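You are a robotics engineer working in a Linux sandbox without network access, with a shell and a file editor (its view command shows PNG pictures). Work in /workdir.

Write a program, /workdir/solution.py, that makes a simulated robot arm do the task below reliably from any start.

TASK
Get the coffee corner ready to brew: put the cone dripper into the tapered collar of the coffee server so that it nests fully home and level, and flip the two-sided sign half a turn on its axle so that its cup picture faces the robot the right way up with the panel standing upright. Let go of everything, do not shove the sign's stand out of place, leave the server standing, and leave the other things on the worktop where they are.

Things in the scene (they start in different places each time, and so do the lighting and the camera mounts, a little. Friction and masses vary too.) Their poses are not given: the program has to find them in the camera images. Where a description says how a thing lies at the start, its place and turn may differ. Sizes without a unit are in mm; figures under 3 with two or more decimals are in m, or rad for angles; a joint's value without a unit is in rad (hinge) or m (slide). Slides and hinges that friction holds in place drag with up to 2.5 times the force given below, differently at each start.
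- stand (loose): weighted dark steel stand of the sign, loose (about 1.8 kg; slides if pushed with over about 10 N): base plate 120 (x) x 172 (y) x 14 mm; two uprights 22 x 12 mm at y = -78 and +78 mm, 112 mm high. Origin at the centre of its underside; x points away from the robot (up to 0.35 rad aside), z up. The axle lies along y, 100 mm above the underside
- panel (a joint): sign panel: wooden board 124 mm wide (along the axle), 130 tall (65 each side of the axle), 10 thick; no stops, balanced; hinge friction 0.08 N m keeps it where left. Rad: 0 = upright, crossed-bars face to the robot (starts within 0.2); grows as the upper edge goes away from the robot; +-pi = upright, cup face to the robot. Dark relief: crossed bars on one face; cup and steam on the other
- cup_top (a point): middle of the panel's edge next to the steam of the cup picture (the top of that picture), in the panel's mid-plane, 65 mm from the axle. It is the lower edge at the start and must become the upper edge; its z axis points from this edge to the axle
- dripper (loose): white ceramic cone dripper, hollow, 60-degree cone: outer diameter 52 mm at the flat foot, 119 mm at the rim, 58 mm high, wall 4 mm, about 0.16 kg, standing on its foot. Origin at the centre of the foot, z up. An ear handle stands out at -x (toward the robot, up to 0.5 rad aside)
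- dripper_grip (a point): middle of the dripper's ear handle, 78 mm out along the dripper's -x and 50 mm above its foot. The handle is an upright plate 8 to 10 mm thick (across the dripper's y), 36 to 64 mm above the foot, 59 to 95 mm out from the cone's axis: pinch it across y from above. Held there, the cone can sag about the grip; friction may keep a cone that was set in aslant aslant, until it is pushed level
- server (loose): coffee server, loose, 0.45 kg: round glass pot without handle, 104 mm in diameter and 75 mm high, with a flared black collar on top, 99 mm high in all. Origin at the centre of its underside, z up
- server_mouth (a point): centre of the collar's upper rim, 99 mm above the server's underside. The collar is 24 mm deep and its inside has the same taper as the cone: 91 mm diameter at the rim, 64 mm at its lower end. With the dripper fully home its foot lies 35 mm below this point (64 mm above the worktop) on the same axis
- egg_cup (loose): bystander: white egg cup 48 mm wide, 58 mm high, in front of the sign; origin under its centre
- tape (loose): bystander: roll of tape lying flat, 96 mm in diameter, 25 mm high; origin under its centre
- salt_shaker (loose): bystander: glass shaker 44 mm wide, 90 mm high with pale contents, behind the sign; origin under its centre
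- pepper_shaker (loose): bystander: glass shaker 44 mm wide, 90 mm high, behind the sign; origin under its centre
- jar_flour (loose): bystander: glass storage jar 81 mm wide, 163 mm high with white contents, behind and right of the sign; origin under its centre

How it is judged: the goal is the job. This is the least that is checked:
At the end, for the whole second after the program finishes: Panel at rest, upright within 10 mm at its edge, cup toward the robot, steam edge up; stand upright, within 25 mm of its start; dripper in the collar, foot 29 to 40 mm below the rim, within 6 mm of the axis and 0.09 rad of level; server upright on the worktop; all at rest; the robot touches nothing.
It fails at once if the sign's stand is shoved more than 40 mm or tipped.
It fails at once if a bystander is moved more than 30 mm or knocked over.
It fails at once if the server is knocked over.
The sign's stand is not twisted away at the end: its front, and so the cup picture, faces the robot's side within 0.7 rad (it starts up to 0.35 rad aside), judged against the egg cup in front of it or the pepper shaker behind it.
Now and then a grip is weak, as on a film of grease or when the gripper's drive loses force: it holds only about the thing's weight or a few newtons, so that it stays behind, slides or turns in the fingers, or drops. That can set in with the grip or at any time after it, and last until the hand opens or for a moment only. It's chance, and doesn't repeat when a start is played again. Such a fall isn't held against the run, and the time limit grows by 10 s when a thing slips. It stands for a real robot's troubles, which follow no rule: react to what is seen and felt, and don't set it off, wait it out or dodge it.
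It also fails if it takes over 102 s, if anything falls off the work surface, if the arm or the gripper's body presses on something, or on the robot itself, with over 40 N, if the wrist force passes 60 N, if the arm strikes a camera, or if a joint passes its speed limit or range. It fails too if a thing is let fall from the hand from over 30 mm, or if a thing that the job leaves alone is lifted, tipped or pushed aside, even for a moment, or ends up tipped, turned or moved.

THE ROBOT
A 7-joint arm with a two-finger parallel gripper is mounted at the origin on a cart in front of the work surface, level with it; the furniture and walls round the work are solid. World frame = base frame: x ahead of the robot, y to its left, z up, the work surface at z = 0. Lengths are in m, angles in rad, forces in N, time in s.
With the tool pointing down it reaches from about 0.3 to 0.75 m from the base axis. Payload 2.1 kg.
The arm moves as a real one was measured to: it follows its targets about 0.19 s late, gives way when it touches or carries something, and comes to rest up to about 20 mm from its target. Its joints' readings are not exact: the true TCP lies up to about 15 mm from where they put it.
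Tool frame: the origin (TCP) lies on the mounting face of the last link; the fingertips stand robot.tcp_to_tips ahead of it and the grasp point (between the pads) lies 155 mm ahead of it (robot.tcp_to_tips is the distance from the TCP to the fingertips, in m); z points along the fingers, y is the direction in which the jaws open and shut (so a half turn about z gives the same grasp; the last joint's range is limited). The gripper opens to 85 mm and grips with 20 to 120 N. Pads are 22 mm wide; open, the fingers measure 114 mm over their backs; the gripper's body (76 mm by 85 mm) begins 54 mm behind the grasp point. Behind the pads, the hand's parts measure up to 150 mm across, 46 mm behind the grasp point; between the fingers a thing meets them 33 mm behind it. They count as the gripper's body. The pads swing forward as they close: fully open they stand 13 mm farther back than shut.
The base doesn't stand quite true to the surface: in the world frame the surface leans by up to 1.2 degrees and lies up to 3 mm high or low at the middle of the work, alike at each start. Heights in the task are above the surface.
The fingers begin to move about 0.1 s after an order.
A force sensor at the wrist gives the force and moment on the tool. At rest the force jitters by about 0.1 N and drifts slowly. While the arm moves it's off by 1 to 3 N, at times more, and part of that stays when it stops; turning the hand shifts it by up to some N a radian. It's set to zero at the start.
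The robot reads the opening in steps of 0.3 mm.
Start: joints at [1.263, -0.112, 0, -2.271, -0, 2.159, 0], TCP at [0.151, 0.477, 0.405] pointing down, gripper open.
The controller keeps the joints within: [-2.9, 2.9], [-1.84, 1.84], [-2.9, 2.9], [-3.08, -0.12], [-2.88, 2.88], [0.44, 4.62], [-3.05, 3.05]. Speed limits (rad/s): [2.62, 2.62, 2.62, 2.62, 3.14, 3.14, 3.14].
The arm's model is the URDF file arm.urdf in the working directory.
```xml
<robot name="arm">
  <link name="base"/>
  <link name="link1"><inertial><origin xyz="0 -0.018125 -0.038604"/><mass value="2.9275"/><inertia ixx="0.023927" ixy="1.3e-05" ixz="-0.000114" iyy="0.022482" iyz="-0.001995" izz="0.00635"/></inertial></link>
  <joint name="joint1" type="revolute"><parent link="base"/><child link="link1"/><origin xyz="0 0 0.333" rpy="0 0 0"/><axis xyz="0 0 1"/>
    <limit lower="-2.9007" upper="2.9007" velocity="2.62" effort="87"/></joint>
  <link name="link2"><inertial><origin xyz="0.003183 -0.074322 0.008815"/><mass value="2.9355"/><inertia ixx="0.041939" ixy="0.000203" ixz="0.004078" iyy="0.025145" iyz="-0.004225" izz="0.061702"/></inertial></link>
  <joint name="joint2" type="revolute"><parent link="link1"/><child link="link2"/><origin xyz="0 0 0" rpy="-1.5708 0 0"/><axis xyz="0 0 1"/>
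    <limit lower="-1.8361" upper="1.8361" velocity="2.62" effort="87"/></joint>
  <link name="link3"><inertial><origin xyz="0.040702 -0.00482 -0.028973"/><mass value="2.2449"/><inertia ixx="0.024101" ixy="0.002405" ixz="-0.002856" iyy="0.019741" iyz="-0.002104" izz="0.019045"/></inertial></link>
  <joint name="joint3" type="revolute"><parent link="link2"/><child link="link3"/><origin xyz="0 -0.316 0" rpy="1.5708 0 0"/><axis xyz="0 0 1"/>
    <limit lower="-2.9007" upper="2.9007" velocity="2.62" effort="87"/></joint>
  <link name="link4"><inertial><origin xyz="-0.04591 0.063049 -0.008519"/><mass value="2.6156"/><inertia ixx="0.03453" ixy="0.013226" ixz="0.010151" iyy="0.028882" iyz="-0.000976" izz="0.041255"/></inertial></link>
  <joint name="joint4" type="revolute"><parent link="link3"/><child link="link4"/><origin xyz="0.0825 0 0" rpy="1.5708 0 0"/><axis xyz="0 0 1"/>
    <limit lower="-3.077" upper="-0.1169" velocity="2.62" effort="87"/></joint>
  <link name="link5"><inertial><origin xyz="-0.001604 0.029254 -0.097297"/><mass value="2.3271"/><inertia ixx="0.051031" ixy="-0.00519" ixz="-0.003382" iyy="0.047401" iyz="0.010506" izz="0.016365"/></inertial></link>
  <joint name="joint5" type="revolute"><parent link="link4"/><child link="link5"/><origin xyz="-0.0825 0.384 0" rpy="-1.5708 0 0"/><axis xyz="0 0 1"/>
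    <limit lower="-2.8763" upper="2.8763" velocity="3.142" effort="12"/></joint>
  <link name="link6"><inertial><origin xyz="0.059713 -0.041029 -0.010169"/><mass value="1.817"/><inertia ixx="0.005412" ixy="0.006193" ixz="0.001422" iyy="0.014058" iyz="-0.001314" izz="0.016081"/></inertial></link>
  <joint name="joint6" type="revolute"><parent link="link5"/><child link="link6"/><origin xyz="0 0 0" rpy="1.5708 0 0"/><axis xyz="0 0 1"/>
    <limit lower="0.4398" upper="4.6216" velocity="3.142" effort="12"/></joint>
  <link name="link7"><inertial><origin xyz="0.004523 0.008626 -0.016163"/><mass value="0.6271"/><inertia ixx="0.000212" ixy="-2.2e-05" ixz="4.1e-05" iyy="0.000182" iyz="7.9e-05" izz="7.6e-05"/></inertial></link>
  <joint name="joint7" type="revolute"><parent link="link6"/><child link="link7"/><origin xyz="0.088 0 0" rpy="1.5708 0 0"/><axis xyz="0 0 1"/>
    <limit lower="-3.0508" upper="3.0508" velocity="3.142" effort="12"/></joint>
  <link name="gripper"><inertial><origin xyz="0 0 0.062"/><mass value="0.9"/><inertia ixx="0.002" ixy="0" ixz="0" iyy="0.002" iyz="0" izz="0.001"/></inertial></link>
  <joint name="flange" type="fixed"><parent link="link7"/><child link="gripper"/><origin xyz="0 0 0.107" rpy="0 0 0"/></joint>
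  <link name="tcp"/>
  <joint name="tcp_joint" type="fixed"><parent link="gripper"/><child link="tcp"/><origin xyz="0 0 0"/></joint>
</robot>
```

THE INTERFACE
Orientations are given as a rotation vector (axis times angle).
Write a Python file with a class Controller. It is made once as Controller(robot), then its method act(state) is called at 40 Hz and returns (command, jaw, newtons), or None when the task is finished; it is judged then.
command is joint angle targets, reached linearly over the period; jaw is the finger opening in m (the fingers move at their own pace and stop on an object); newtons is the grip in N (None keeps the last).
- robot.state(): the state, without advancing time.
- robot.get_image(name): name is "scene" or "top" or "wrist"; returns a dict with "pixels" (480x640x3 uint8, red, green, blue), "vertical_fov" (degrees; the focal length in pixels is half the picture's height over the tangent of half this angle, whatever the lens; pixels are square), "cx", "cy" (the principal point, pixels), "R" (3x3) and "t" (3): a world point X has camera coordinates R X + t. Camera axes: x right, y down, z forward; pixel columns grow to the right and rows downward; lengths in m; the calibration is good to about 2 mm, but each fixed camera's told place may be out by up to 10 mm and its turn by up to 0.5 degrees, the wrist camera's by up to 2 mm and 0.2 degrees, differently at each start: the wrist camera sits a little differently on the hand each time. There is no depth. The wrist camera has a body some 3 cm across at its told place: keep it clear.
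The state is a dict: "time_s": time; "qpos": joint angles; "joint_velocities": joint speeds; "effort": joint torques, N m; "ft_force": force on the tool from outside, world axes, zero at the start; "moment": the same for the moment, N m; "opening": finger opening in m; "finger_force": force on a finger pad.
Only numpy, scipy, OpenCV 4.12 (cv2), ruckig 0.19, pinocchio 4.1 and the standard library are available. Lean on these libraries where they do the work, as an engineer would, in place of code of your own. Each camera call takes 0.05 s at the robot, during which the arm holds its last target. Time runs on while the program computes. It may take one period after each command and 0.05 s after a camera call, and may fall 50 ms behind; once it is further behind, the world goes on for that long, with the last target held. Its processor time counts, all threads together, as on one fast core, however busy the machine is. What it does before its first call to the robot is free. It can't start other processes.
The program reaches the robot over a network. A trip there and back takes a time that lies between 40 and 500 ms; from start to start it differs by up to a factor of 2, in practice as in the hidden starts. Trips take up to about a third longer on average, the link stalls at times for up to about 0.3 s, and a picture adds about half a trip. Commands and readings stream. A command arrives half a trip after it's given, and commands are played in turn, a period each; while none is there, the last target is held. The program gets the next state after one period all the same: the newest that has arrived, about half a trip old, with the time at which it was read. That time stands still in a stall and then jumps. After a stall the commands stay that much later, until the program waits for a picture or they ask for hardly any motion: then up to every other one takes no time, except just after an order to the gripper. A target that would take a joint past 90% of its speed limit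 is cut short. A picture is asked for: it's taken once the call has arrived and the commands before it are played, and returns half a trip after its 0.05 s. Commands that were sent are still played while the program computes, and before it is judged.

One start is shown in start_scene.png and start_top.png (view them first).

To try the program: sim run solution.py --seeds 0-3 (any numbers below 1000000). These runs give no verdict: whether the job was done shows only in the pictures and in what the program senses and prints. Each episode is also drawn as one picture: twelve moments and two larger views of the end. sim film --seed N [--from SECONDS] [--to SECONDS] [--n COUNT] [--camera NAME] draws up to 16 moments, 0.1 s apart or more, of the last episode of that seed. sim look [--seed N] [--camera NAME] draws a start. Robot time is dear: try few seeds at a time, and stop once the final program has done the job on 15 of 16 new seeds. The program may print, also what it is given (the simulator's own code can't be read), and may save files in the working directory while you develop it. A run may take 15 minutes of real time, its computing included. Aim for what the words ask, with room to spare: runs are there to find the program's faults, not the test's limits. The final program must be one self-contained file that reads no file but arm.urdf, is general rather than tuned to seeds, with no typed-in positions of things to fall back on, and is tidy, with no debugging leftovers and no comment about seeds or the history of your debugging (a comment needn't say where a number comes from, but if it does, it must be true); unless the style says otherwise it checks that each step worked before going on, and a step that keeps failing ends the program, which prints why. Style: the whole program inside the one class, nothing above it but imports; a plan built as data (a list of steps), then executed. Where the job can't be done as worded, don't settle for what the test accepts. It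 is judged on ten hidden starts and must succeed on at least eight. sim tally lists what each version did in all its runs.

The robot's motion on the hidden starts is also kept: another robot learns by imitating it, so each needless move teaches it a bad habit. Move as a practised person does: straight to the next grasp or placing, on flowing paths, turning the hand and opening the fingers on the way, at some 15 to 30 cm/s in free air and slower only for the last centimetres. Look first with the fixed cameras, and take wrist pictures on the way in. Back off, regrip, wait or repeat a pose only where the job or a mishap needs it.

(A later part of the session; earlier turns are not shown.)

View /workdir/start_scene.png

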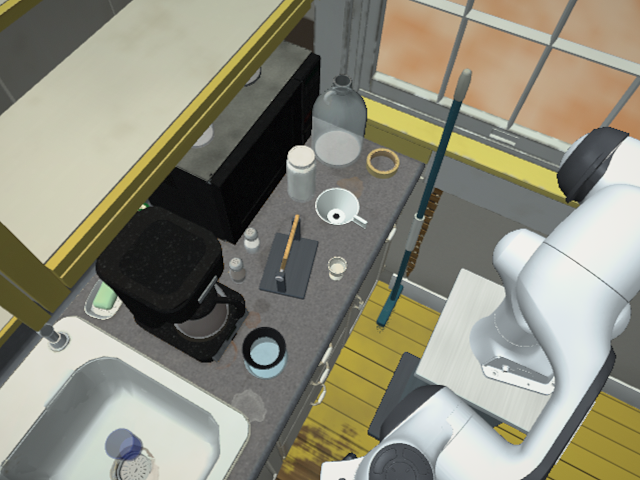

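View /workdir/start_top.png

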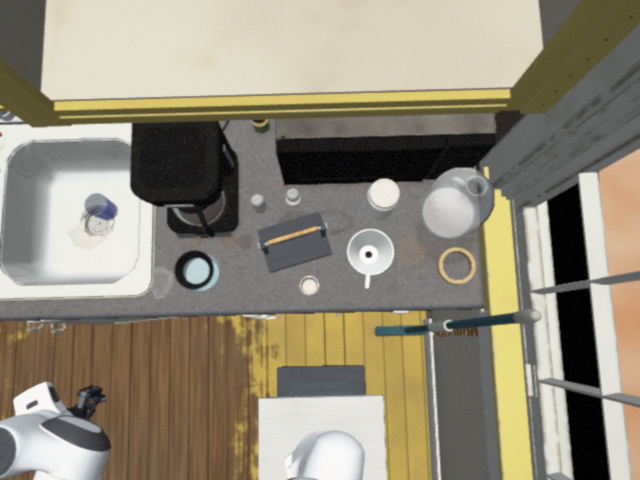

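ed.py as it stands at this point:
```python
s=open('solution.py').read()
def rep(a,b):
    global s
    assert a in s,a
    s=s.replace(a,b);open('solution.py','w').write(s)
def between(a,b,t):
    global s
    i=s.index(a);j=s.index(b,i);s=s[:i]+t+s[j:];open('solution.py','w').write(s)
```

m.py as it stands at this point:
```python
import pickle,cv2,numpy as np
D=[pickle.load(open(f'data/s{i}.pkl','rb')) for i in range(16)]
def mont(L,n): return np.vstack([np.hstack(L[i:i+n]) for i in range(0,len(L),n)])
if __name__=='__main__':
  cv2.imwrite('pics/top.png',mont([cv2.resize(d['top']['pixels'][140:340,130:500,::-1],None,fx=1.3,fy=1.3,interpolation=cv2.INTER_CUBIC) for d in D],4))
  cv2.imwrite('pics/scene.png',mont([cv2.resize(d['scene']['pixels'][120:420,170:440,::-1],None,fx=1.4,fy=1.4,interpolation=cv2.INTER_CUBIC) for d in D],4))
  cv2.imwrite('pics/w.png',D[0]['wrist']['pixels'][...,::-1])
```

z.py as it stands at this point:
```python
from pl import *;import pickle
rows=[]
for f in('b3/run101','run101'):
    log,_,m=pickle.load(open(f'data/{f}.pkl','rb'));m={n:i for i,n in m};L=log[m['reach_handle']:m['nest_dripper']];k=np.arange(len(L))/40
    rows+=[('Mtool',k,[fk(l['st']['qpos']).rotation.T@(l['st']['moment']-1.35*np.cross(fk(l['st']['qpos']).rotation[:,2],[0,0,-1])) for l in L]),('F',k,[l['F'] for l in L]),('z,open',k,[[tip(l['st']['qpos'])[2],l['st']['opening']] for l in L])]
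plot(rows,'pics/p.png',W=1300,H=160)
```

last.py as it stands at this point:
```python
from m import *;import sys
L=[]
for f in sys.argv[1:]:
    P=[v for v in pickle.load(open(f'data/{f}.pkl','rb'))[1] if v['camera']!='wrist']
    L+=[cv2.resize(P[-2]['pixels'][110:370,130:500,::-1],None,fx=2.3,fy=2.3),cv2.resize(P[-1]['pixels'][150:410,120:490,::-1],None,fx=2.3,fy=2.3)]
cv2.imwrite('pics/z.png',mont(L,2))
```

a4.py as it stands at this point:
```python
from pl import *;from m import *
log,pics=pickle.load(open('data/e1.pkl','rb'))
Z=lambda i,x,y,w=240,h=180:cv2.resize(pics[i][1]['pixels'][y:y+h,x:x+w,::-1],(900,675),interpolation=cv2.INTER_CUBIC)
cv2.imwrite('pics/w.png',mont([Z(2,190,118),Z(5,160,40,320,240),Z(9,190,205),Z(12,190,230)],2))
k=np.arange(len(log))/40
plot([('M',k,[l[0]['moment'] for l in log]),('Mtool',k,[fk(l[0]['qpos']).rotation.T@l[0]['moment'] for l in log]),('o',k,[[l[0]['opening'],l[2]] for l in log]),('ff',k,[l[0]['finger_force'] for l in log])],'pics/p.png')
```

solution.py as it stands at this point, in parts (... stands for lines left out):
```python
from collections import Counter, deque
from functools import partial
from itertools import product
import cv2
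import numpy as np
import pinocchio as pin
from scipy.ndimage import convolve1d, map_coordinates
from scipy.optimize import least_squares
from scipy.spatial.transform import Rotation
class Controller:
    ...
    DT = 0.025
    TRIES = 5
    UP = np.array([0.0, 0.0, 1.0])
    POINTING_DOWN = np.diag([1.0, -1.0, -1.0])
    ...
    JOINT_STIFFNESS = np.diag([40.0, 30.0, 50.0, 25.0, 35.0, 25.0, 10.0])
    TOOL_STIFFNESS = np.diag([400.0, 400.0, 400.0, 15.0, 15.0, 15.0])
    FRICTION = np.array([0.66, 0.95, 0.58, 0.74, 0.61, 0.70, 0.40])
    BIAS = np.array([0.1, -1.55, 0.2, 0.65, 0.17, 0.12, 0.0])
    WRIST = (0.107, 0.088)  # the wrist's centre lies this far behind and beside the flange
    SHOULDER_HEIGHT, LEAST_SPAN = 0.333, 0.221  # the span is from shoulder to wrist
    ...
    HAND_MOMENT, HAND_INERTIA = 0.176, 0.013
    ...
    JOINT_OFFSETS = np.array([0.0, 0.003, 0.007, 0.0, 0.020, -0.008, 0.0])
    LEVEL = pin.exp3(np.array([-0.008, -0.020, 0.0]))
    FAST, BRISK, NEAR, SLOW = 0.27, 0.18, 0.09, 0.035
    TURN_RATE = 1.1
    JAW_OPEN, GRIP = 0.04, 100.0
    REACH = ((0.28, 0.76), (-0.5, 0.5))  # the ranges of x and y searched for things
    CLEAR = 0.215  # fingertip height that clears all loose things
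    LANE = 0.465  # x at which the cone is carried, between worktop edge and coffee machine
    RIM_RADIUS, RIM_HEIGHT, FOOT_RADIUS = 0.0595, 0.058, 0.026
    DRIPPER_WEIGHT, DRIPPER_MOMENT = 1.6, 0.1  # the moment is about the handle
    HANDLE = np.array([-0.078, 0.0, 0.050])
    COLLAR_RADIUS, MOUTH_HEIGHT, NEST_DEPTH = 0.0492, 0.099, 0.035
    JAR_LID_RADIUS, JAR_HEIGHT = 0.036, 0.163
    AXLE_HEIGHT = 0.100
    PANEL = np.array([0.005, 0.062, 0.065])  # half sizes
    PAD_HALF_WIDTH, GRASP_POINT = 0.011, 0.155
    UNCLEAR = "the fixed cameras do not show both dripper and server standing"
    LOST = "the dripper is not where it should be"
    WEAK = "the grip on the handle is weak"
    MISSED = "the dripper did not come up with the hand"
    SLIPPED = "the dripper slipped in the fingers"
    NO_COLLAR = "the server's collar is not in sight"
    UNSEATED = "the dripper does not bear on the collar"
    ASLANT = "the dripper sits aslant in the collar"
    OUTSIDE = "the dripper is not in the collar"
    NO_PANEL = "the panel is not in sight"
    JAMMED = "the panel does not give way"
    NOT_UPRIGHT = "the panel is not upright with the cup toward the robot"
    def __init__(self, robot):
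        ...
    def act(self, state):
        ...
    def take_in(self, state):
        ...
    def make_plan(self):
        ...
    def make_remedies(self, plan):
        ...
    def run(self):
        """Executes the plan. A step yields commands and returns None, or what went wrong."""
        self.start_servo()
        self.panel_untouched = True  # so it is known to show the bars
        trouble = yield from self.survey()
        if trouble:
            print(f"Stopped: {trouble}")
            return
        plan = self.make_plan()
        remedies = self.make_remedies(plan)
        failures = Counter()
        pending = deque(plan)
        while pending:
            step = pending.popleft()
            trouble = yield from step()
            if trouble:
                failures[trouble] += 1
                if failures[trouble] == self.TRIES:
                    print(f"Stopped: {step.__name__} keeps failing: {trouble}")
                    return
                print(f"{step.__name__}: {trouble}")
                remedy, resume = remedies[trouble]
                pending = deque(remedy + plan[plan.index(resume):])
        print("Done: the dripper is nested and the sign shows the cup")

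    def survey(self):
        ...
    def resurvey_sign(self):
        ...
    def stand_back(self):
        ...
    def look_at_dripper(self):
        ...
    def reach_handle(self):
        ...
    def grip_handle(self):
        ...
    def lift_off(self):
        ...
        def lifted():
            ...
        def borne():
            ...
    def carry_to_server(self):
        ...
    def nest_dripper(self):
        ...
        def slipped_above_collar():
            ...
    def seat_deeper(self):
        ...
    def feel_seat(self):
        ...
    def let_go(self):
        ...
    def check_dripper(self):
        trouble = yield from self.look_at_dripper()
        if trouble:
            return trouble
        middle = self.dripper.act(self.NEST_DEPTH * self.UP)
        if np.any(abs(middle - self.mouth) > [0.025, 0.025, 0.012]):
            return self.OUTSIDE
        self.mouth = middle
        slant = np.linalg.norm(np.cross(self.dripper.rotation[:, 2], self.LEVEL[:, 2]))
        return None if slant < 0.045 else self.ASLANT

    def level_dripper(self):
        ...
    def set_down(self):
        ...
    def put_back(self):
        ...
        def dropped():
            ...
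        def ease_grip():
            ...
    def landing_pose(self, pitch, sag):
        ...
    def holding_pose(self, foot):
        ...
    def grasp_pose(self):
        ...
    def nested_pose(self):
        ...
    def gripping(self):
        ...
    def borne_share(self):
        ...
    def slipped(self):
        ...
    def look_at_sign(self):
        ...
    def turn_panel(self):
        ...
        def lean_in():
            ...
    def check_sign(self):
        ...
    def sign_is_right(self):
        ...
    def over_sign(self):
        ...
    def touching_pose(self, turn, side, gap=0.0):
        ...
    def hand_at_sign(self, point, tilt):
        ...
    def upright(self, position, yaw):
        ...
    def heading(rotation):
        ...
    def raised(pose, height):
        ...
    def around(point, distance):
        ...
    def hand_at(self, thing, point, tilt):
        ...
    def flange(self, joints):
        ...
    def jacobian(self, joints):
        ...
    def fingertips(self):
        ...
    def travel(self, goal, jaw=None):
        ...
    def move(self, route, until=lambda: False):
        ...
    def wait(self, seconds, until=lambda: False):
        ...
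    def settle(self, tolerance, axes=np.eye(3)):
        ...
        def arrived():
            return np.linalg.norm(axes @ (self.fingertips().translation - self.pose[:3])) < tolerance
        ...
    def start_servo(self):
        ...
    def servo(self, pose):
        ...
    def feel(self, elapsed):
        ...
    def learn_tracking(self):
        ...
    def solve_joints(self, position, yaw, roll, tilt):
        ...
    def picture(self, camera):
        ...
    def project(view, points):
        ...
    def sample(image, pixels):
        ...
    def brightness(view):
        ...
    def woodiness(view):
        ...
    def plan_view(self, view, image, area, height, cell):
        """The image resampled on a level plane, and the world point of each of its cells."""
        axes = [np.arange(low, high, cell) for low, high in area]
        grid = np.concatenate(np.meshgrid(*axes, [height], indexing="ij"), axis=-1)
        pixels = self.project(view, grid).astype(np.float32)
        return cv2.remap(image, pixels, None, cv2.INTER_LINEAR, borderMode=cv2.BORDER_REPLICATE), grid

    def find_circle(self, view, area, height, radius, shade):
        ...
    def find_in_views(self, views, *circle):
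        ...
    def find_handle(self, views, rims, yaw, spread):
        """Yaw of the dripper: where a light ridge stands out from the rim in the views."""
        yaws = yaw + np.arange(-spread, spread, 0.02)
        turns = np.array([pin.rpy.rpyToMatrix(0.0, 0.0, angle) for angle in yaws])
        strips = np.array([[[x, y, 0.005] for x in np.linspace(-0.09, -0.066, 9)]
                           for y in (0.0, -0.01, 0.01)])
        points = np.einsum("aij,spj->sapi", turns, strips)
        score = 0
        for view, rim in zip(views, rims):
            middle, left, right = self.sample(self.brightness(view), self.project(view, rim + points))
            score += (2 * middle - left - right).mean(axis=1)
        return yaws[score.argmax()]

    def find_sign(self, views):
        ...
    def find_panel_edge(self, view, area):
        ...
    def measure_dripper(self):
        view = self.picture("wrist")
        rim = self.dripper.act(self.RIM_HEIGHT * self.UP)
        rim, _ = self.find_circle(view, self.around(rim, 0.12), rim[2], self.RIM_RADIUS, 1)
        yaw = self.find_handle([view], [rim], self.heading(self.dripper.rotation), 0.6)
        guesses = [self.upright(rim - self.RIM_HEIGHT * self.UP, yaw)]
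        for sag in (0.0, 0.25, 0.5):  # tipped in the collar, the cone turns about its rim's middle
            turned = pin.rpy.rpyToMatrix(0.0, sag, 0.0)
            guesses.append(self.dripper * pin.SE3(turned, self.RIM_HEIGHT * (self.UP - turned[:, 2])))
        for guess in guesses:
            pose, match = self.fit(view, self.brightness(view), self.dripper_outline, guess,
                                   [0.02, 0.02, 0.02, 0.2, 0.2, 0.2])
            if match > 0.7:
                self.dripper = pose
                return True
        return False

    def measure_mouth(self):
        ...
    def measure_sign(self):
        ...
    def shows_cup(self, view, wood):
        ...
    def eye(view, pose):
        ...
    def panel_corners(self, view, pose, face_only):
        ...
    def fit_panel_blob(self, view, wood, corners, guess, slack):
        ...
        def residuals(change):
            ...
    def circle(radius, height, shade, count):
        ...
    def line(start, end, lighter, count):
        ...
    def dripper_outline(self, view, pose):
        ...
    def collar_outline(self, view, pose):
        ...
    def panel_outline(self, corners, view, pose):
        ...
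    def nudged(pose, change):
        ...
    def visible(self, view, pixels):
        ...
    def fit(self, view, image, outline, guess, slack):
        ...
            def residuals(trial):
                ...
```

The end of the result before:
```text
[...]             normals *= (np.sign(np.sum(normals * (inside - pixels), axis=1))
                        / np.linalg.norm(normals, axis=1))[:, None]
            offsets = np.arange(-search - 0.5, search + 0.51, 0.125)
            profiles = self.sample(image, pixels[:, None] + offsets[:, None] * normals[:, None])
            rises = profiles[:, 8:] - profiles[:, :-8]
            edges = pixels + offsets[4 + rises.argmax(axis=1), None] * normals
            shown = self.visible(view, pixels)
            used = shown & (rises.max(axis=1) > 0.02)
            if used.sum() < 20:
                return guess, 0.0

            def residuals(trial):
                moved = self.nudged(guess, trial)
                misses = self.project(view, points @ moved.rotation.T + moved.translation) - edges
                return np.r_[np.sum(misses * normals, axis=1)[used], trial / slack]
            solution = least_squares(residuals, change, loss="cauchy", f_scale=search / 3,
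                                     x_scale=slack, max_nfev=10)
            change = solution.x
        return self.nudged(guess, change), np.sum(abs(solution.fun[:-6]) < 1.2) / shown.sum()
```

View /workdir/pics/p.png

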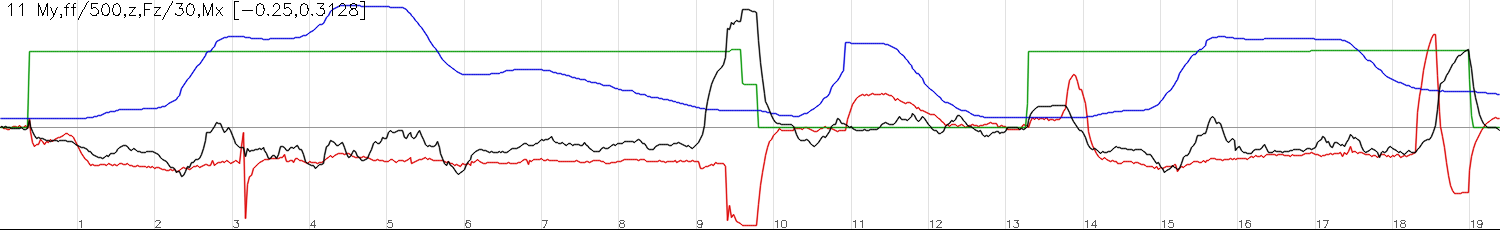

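```bash
cd /workdir; python3 - <<'E'
from ed import *
rep('''            return np.linalg.norm(axes @ (self.fingertips().translation - self.pose[:3])) < tolerance''','''            error = self.fingertips().translation - self.pose[:3]
            return np.linalg.norm(axes @ error) < tolerance''')
rep('''        return cv2.remap(image, pixels, None, cv2.INTER_LINEAR, borderMode=cv2.BORDER_REPLICATE), grid''','''        plan = cv2.remap(image, pixels, None, cv2.INTER_LINEAR, borderMode=cv2.BORDER_REPLICATE)
        return plan, grid''')
rep('''            middle, left, right = self.sample(self.brightness(view), self.project(view, rim + points))''','''            pixels = self.project(view, rim + points)
            middle, left, right = self.sample(self.brightness(view), pixels)''')
rep('''        for sag in (0.0, 0.25, 0.5):  # tipped in the collar, the cone turns about its rim's middle''','''        for sag in (0.0, 0.25, 0.5):  # the cone may sit tipped in the collar''')
rep('''            guesses.append(self.dripper * pin.SE3(turned, self.RIM_HEIGHT * (self.UP - turned[:, 2])))''','''            shift = self.RIM_HEIGHT * (self.UP - turned[:, 2])
            guesses.append(self.dripper * pin.SE3(turned, shift))''')
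rep('''        slant = np.linalg.norm(np.cross(self.dripper.rotation[:, 2], self.LEVEL[:, 2]))
        return None if slant < 0.045 else self.ASLANT
''','''        return None if self.slant() < 0.045 else self.ASLANT

    def slant(self):
        return np.linalg.norm(np.cross(self.dripper.rotation[:, 2], self.LEVEL[:, 2]))
''')
rep('''print("Done: the dripper is nested and the sign shows the cup")''','''print(f"Done: the dripper is nested {self.slant():.3f} rad from level, "
              f"the sign shows the cup {abs(self.turn):.3f} rad from upright")''')
E
awk 'length>100' solution.py; sim run solution.py --seeds 500-507 | tee f1.log | grep -v -e printed -e drawn | sed 's,(forces.*limit),,'
```

```text
seed 500: ran (21.77 s, 0.16 s of it while the program computed)
  peaks : {'wrist_N': 4.71, 'joint_speed': 0.36}
    Done: the dripper is nested 0.007 rad from level, the sign shows the cup 0.026 rad from upright
seed 501: ran (23.08 s, 0.15 s of it while the program computed)
  peaks : {'wrist_N': 5.68, 'joint_speed': 0.31}
    Done: the dripper is nested 0.007 rad from level, the sign shows the cup 0.049 rad from upright
seed 502: ran (25.55 s, 0.17 s of it while the program computed)
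  peaks : {'wrist_N': 4.35, 'joint_speed': 0.6}
    Done: the dripper is nested 0.009 rad from level, the sign shows the cup 0.027 rad from upright
seed 503: ran (23.53 s, 0.17 s of it while the program computed)
  peaks : {'wrist_N': 6.14, 'joint_speed': 0.28}
    Done: the dripper is nested 0.026 rad from level, the sign shows the cup 0.008 rad from upright
seed 504: ran (22.78 s, 0.15 s of it while the program computed)
  peaks : {'wrist_N': 4.48, 'joint_speed': 0.32}
    Done: the dripper is nested 0.003 rad from level, the sign shows the cup 0.007 rad from upright
seed 505: ran (22.37 s, 0.15 s of it while the program computed)
  peaks : {'wrist_N': 4.26, 'joint_speed': 0.33}
    Done: the dripper is nested 0.005 rad from level, the sign shows the cup 0.003 rad from upright
seed 506: ran (25.61 s, 0.17 s of it while the program computed)
  peaks : {'wrist_N': 3.92, 'joint_speed': 0.35}
    Done: the dripper is nested 0.004 rad from level, the sign shows the cup 0.028 rad from upright
seed 507: ran (24.91 s, 0.19 s of it while the program computed)
  peaks : {'wrist_N': 6.41, 'joint_speed': 0.32}
    Done: the dripper is nested 0.009 rad from level, the sign shows the cup 0.008 rad from upright
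8 run
```

```bash
cd /workdir; sim run solution.py --seeds 508-515 | tee f2.log | grep -v -e printed -e drawn | sed 's,(forces.*limit),,'; for s in $(seq 500 515); do p=$(sim film --seed $s --n 2 --camera top | awk '{print $NF}'); cp $p looks/f$s.png; done; python3 -c "
import cv2;print(cv2.imread('looks/f500.png').shape)"
```

View /workdir/looks/f500.png

```text
seed 508: ran (24.92 s, 0.16 s of it while the program computed)
  peaks : {'wrist_N': 7.77, 'joint_speed': 0.38}
    Done: the dripper is nested 0.002 rad from level, the sign shows the cup 0.020 rad from upright
seed 509: ran (24.3 s, 0.17 s of it while the program computed)
  peaks : {'wrist_N': 5.99, 'joint_speed': 0.32}
    Done: the dripper is nested 0.004 rad from level, the sign shows the cup 0.023 rad from upright
seed 510: ran (22.59 s, 0.27 s of it while the program computed)
  peaks : {'wrist_N': 7.72, 'joint_speed': 0.28}
    Done: the dripper is nested 0.013 rad from level, the sign shows the cup 0.022 rad from upright
seed 511: ran (23.86 s, 0.15 s of it while the program computed)
  peaks : {'wrist_N': 5.82, 'joint_speed': 0.54}
    Done: the dripper is nested 0.010 rad from level, the sign shows the cup 0.012 rad from upright
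seed 512: ran (23.02 s, 0.18 s of it while the program computed)
  peaks : {'wrist_N': 6.44, 'joint_speed': 0.33}
    Done: the dripper is nested 0.026 rad from level, the sign shows the cup 0.025 rad from upright
seed 513: ran (36.82 s, 0.19 s of it while the program computed)
  peaks : {'wrist_N': 7.42, 'joint_speed': 0.34}
    carry_to_server: the dripper slipped in the fingers
    Done: the dripper is nested 0.005 rad from level, the sign shows the cup 0.030 rad from upright
seed 514: ran (25.19 s, 0.17 s of it while the program computed)
  peaks : {'wrist_N': 4.14, 'joint_speed': 0.39}
    Done: the dripper is nested 0.004 rad from level, the sign shows the cup 0.031 rad from upright
seed 515: ran (25.39 s, 0.17 s of it while the program computed)
  peaks : {'wrist_N': 6.71, 'joint_speed': 0.49}
    Done: the dripper is nested 0.008 rad from level, the sign shows the cup 0.054 rad from upright
8 run
(450, 1200, 3)
```

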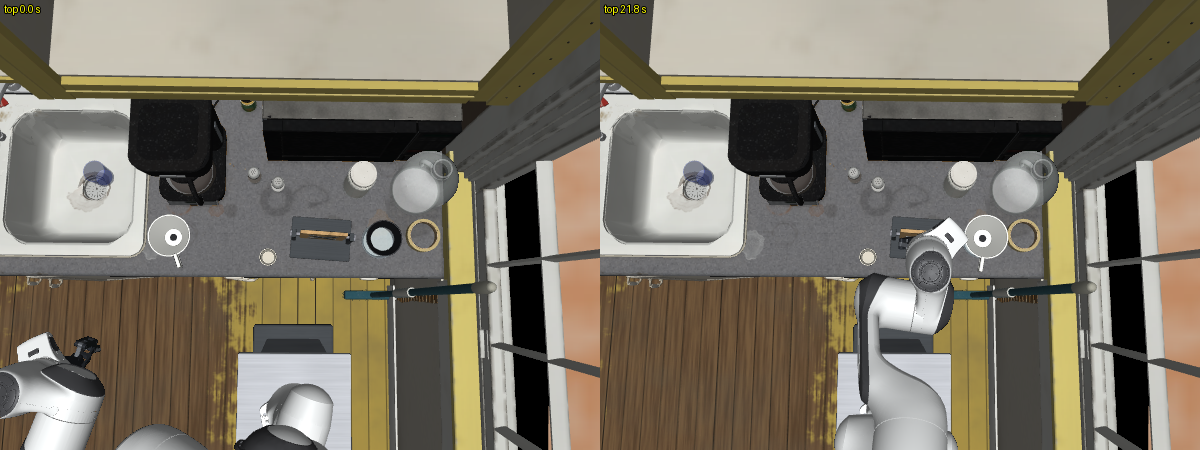

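```bash
cd /workdir; cat > z.py <<'E'
from m import *;import re
L=[];W=[]
for s,f in re.findall(r'seed (\d+) drawn, picture: (\S+)',open('f1.log').read()+open('f2.log').read()):
    g=cv2.imread(f'looks/f{s}.png',0);a,b=g[140:300,120:470],g[140:300,720:1070]
    im=cv2.resize(np.dstack([b,b,a]),None,fx=1.4,fy=1.4,interpolation=cv2.INTER_CUBIC);cv2.putText(im,s,(3,16),0,.6,(0,255,255),2);L.append(im)
    w=cv2.resize(cv2.imread(f)[675:,:600],(490,367));cv2.putText(w,s,(100,16),0,.6,(0,255,255),2);W.append(w)
cv2.imwrite('pics/z.png',mont(L,4));cv2.imwrite('pics/w.png',mont(W,4))
E
python3 z.py; sim tally | tail -8; grep -n -i -E "seed|debug|pickle|open\(" solution.py
```

View /workdir/pics/z.png

View /workdir/pics/w.png

```text
version 14, dev.py: 8 runs, on seeds 20-27; peak wrist force 14 N, highest fall 0 mm, largest shift of a thing to be left alone 2 mm
version 15, dev.py: 3 runs, on seeds 101,141,147; peak wrist force 5 N, highest fall 0 mm, largest shift of a thing to be left alone 16 mm
version 16, dev.py: 1 runs, on seeds 101; peak wrist force 5 N, highest fall 0 mm, largest shift of a thing to be left alone 0 mm
version 17, dev.py: 1 runs, on seeds 8; peak wrist force 3 N, highest fall 857 mm, largest shift of a thing to be left alone 0 mm
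version 18, dev.py: 1 runs, on seeds 11; peak wrist force 3 N, highest fall 924 mm, largest shift of a thing to be left alone 1 mm
version 19, dev.py: 2 runs, on seeds 12-13; peak wrist force 7 N, highest fall 0 mm, largest shift of a thing to be left alone 1 mm
version 20, dev.py: 1 runs, on seeds 11; peak wrist force 10 N, highest fall 10 mm, largest shift of a thing to be left alone 1 mm
version 21, solution.py as it stands: 16 runs, on seeds 500-515; peak wrist force 8 N, highest fall 0 mm, largest shift of a thing to be left alone 1 mm
```

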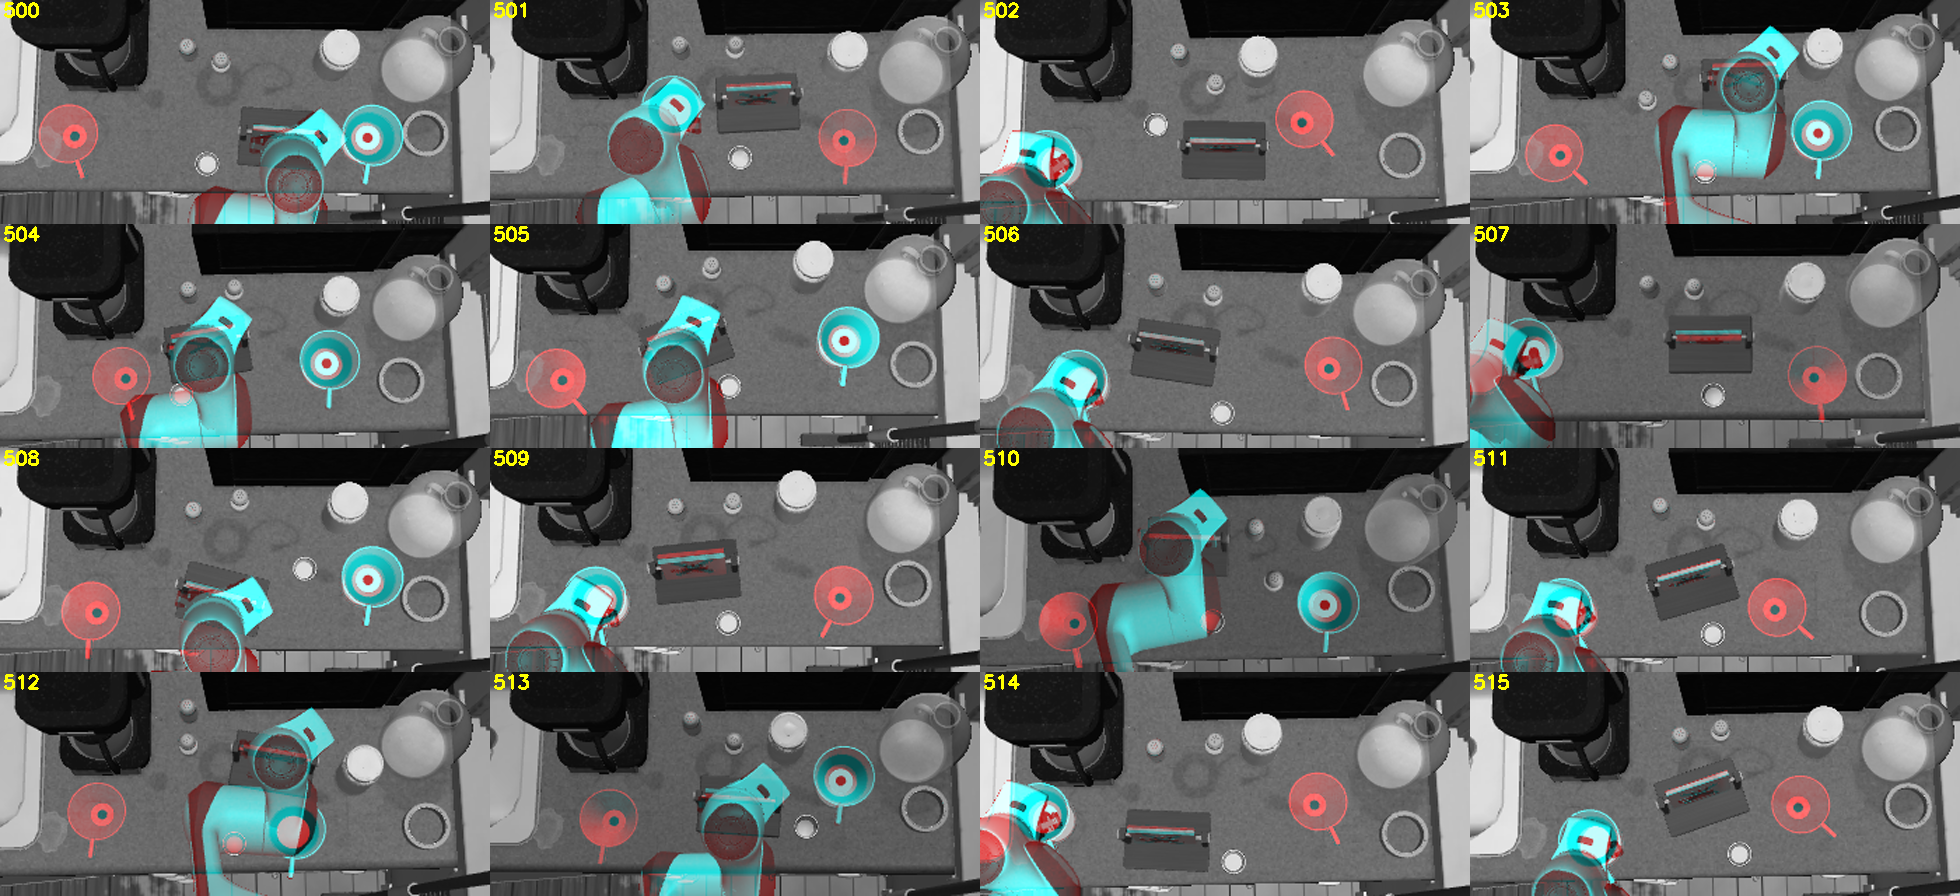

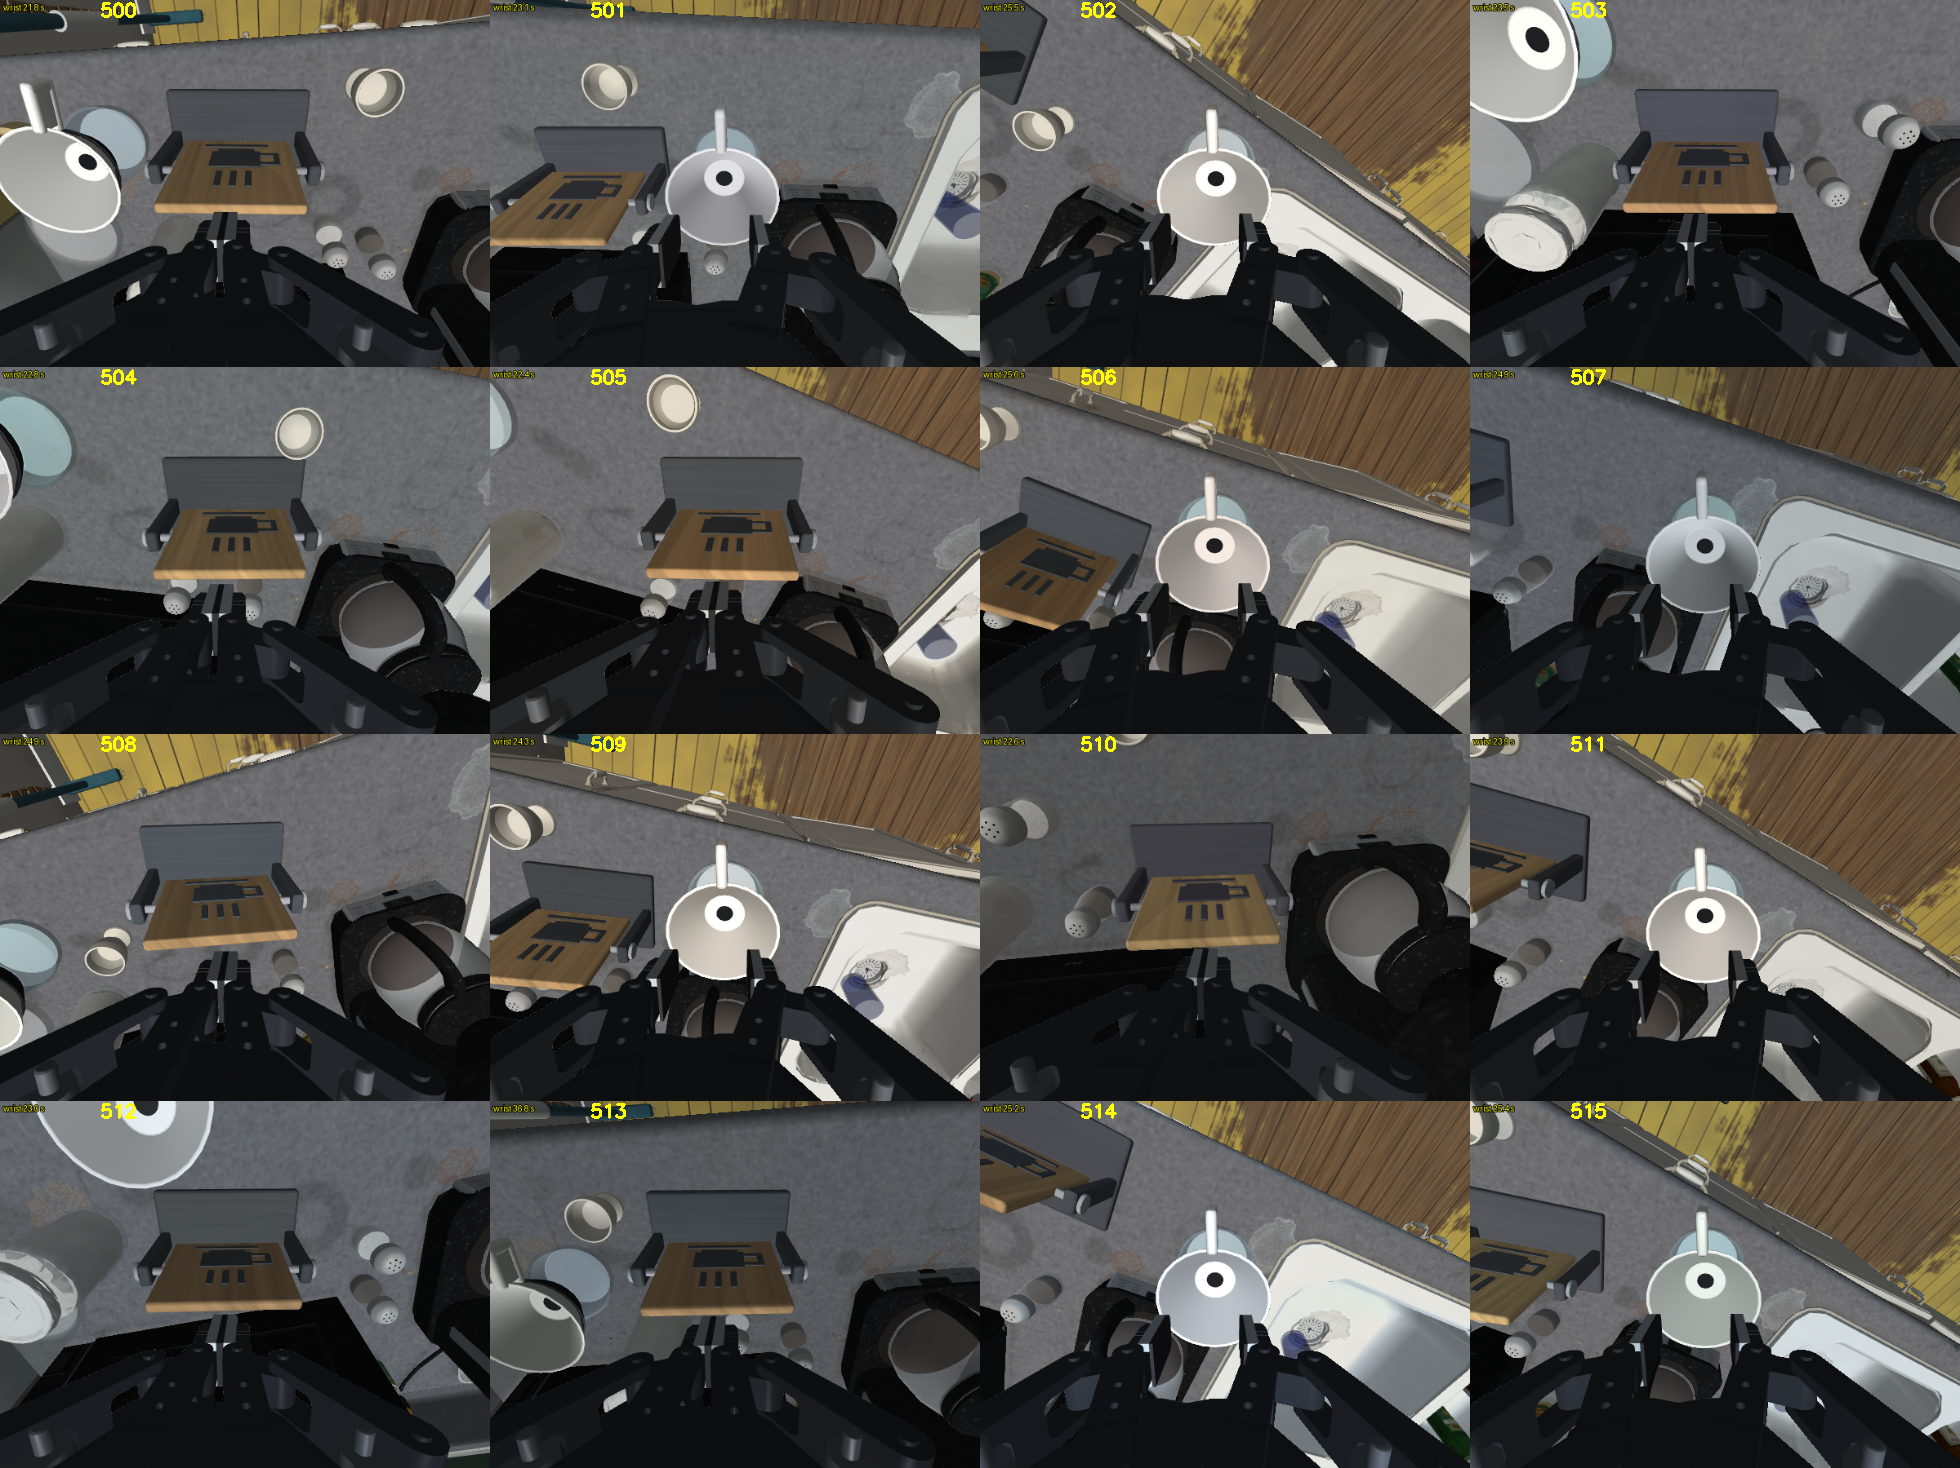

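```bash
cd /workdir; sim tally | cut -c1-175 | head -14
```

```text
versions 1-9: 37 runs
version 10, dev.py: 1 runs, on seeds 8; peak wrist force 3 N, highest fall 883 mm, largest shift of a thing to be left alone 0 mm
version 11, dev.py: 1 runs, on seeds 9; peak wrist force 6 N, highest fall 667 mm, largest shift of a thing to be left alone 1 mm
version 12, dev.py: 1 runs, on seeds 8; peak wrist force 18 N, highest fall 0 mm, largest shift of a thing to be left alone 0 mm
version 13, dev.py: 1 runs, on seeds 10; peak wrist force 3 N, highest fall 156 mm, largest shift of a thing to be left alone 0 mm
version 14, dev.py: 8 runs, on seeds 20-27; peak wrist force 14 N, highest fall 0 mm, largest shift of a thing to be left alone 2 mm
version 15, dev.py: 3 runs, on seeds 101,141,147; peak wrist force 5 N, highest fall 0 mm, largest shift of a thing to be left alone 16 mm
version 16, dev.py: 1 runs, on seeds 101; peak wrist force 5 N, highest fall 0 mm, largest shift of a thing to be left alone 0 mm
version 17, dev.py: 1 runs, on seeds 8; peak wrist force 3 N, highest fall 857 mm, largest shift of a thing to be left alone 0 mm
version 18, dev.py: 1 runs, on seeds 11; peak wrist force 3 N, highest fall 924 mm, largest shift of a thing to be left alone 1 mm
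version 19, dev.py: 2 runs, on seeds 12-13; peak wrist force 7 N, highest fall 0 mm, largest shift of a thing to be left alone 1 mm
version 20, dev.py: 1 runs, on seeds 11; peak wrist force 10 N, highest fall 10 mm, largest shift of a thing to be left alone 1 mm
version 21, solution.py as it stands: 16 runs, on seeds 500-515; peak wrist force 8 N, highest fall 0 mm, largest shift of a thing to be left alone 1 mm
```

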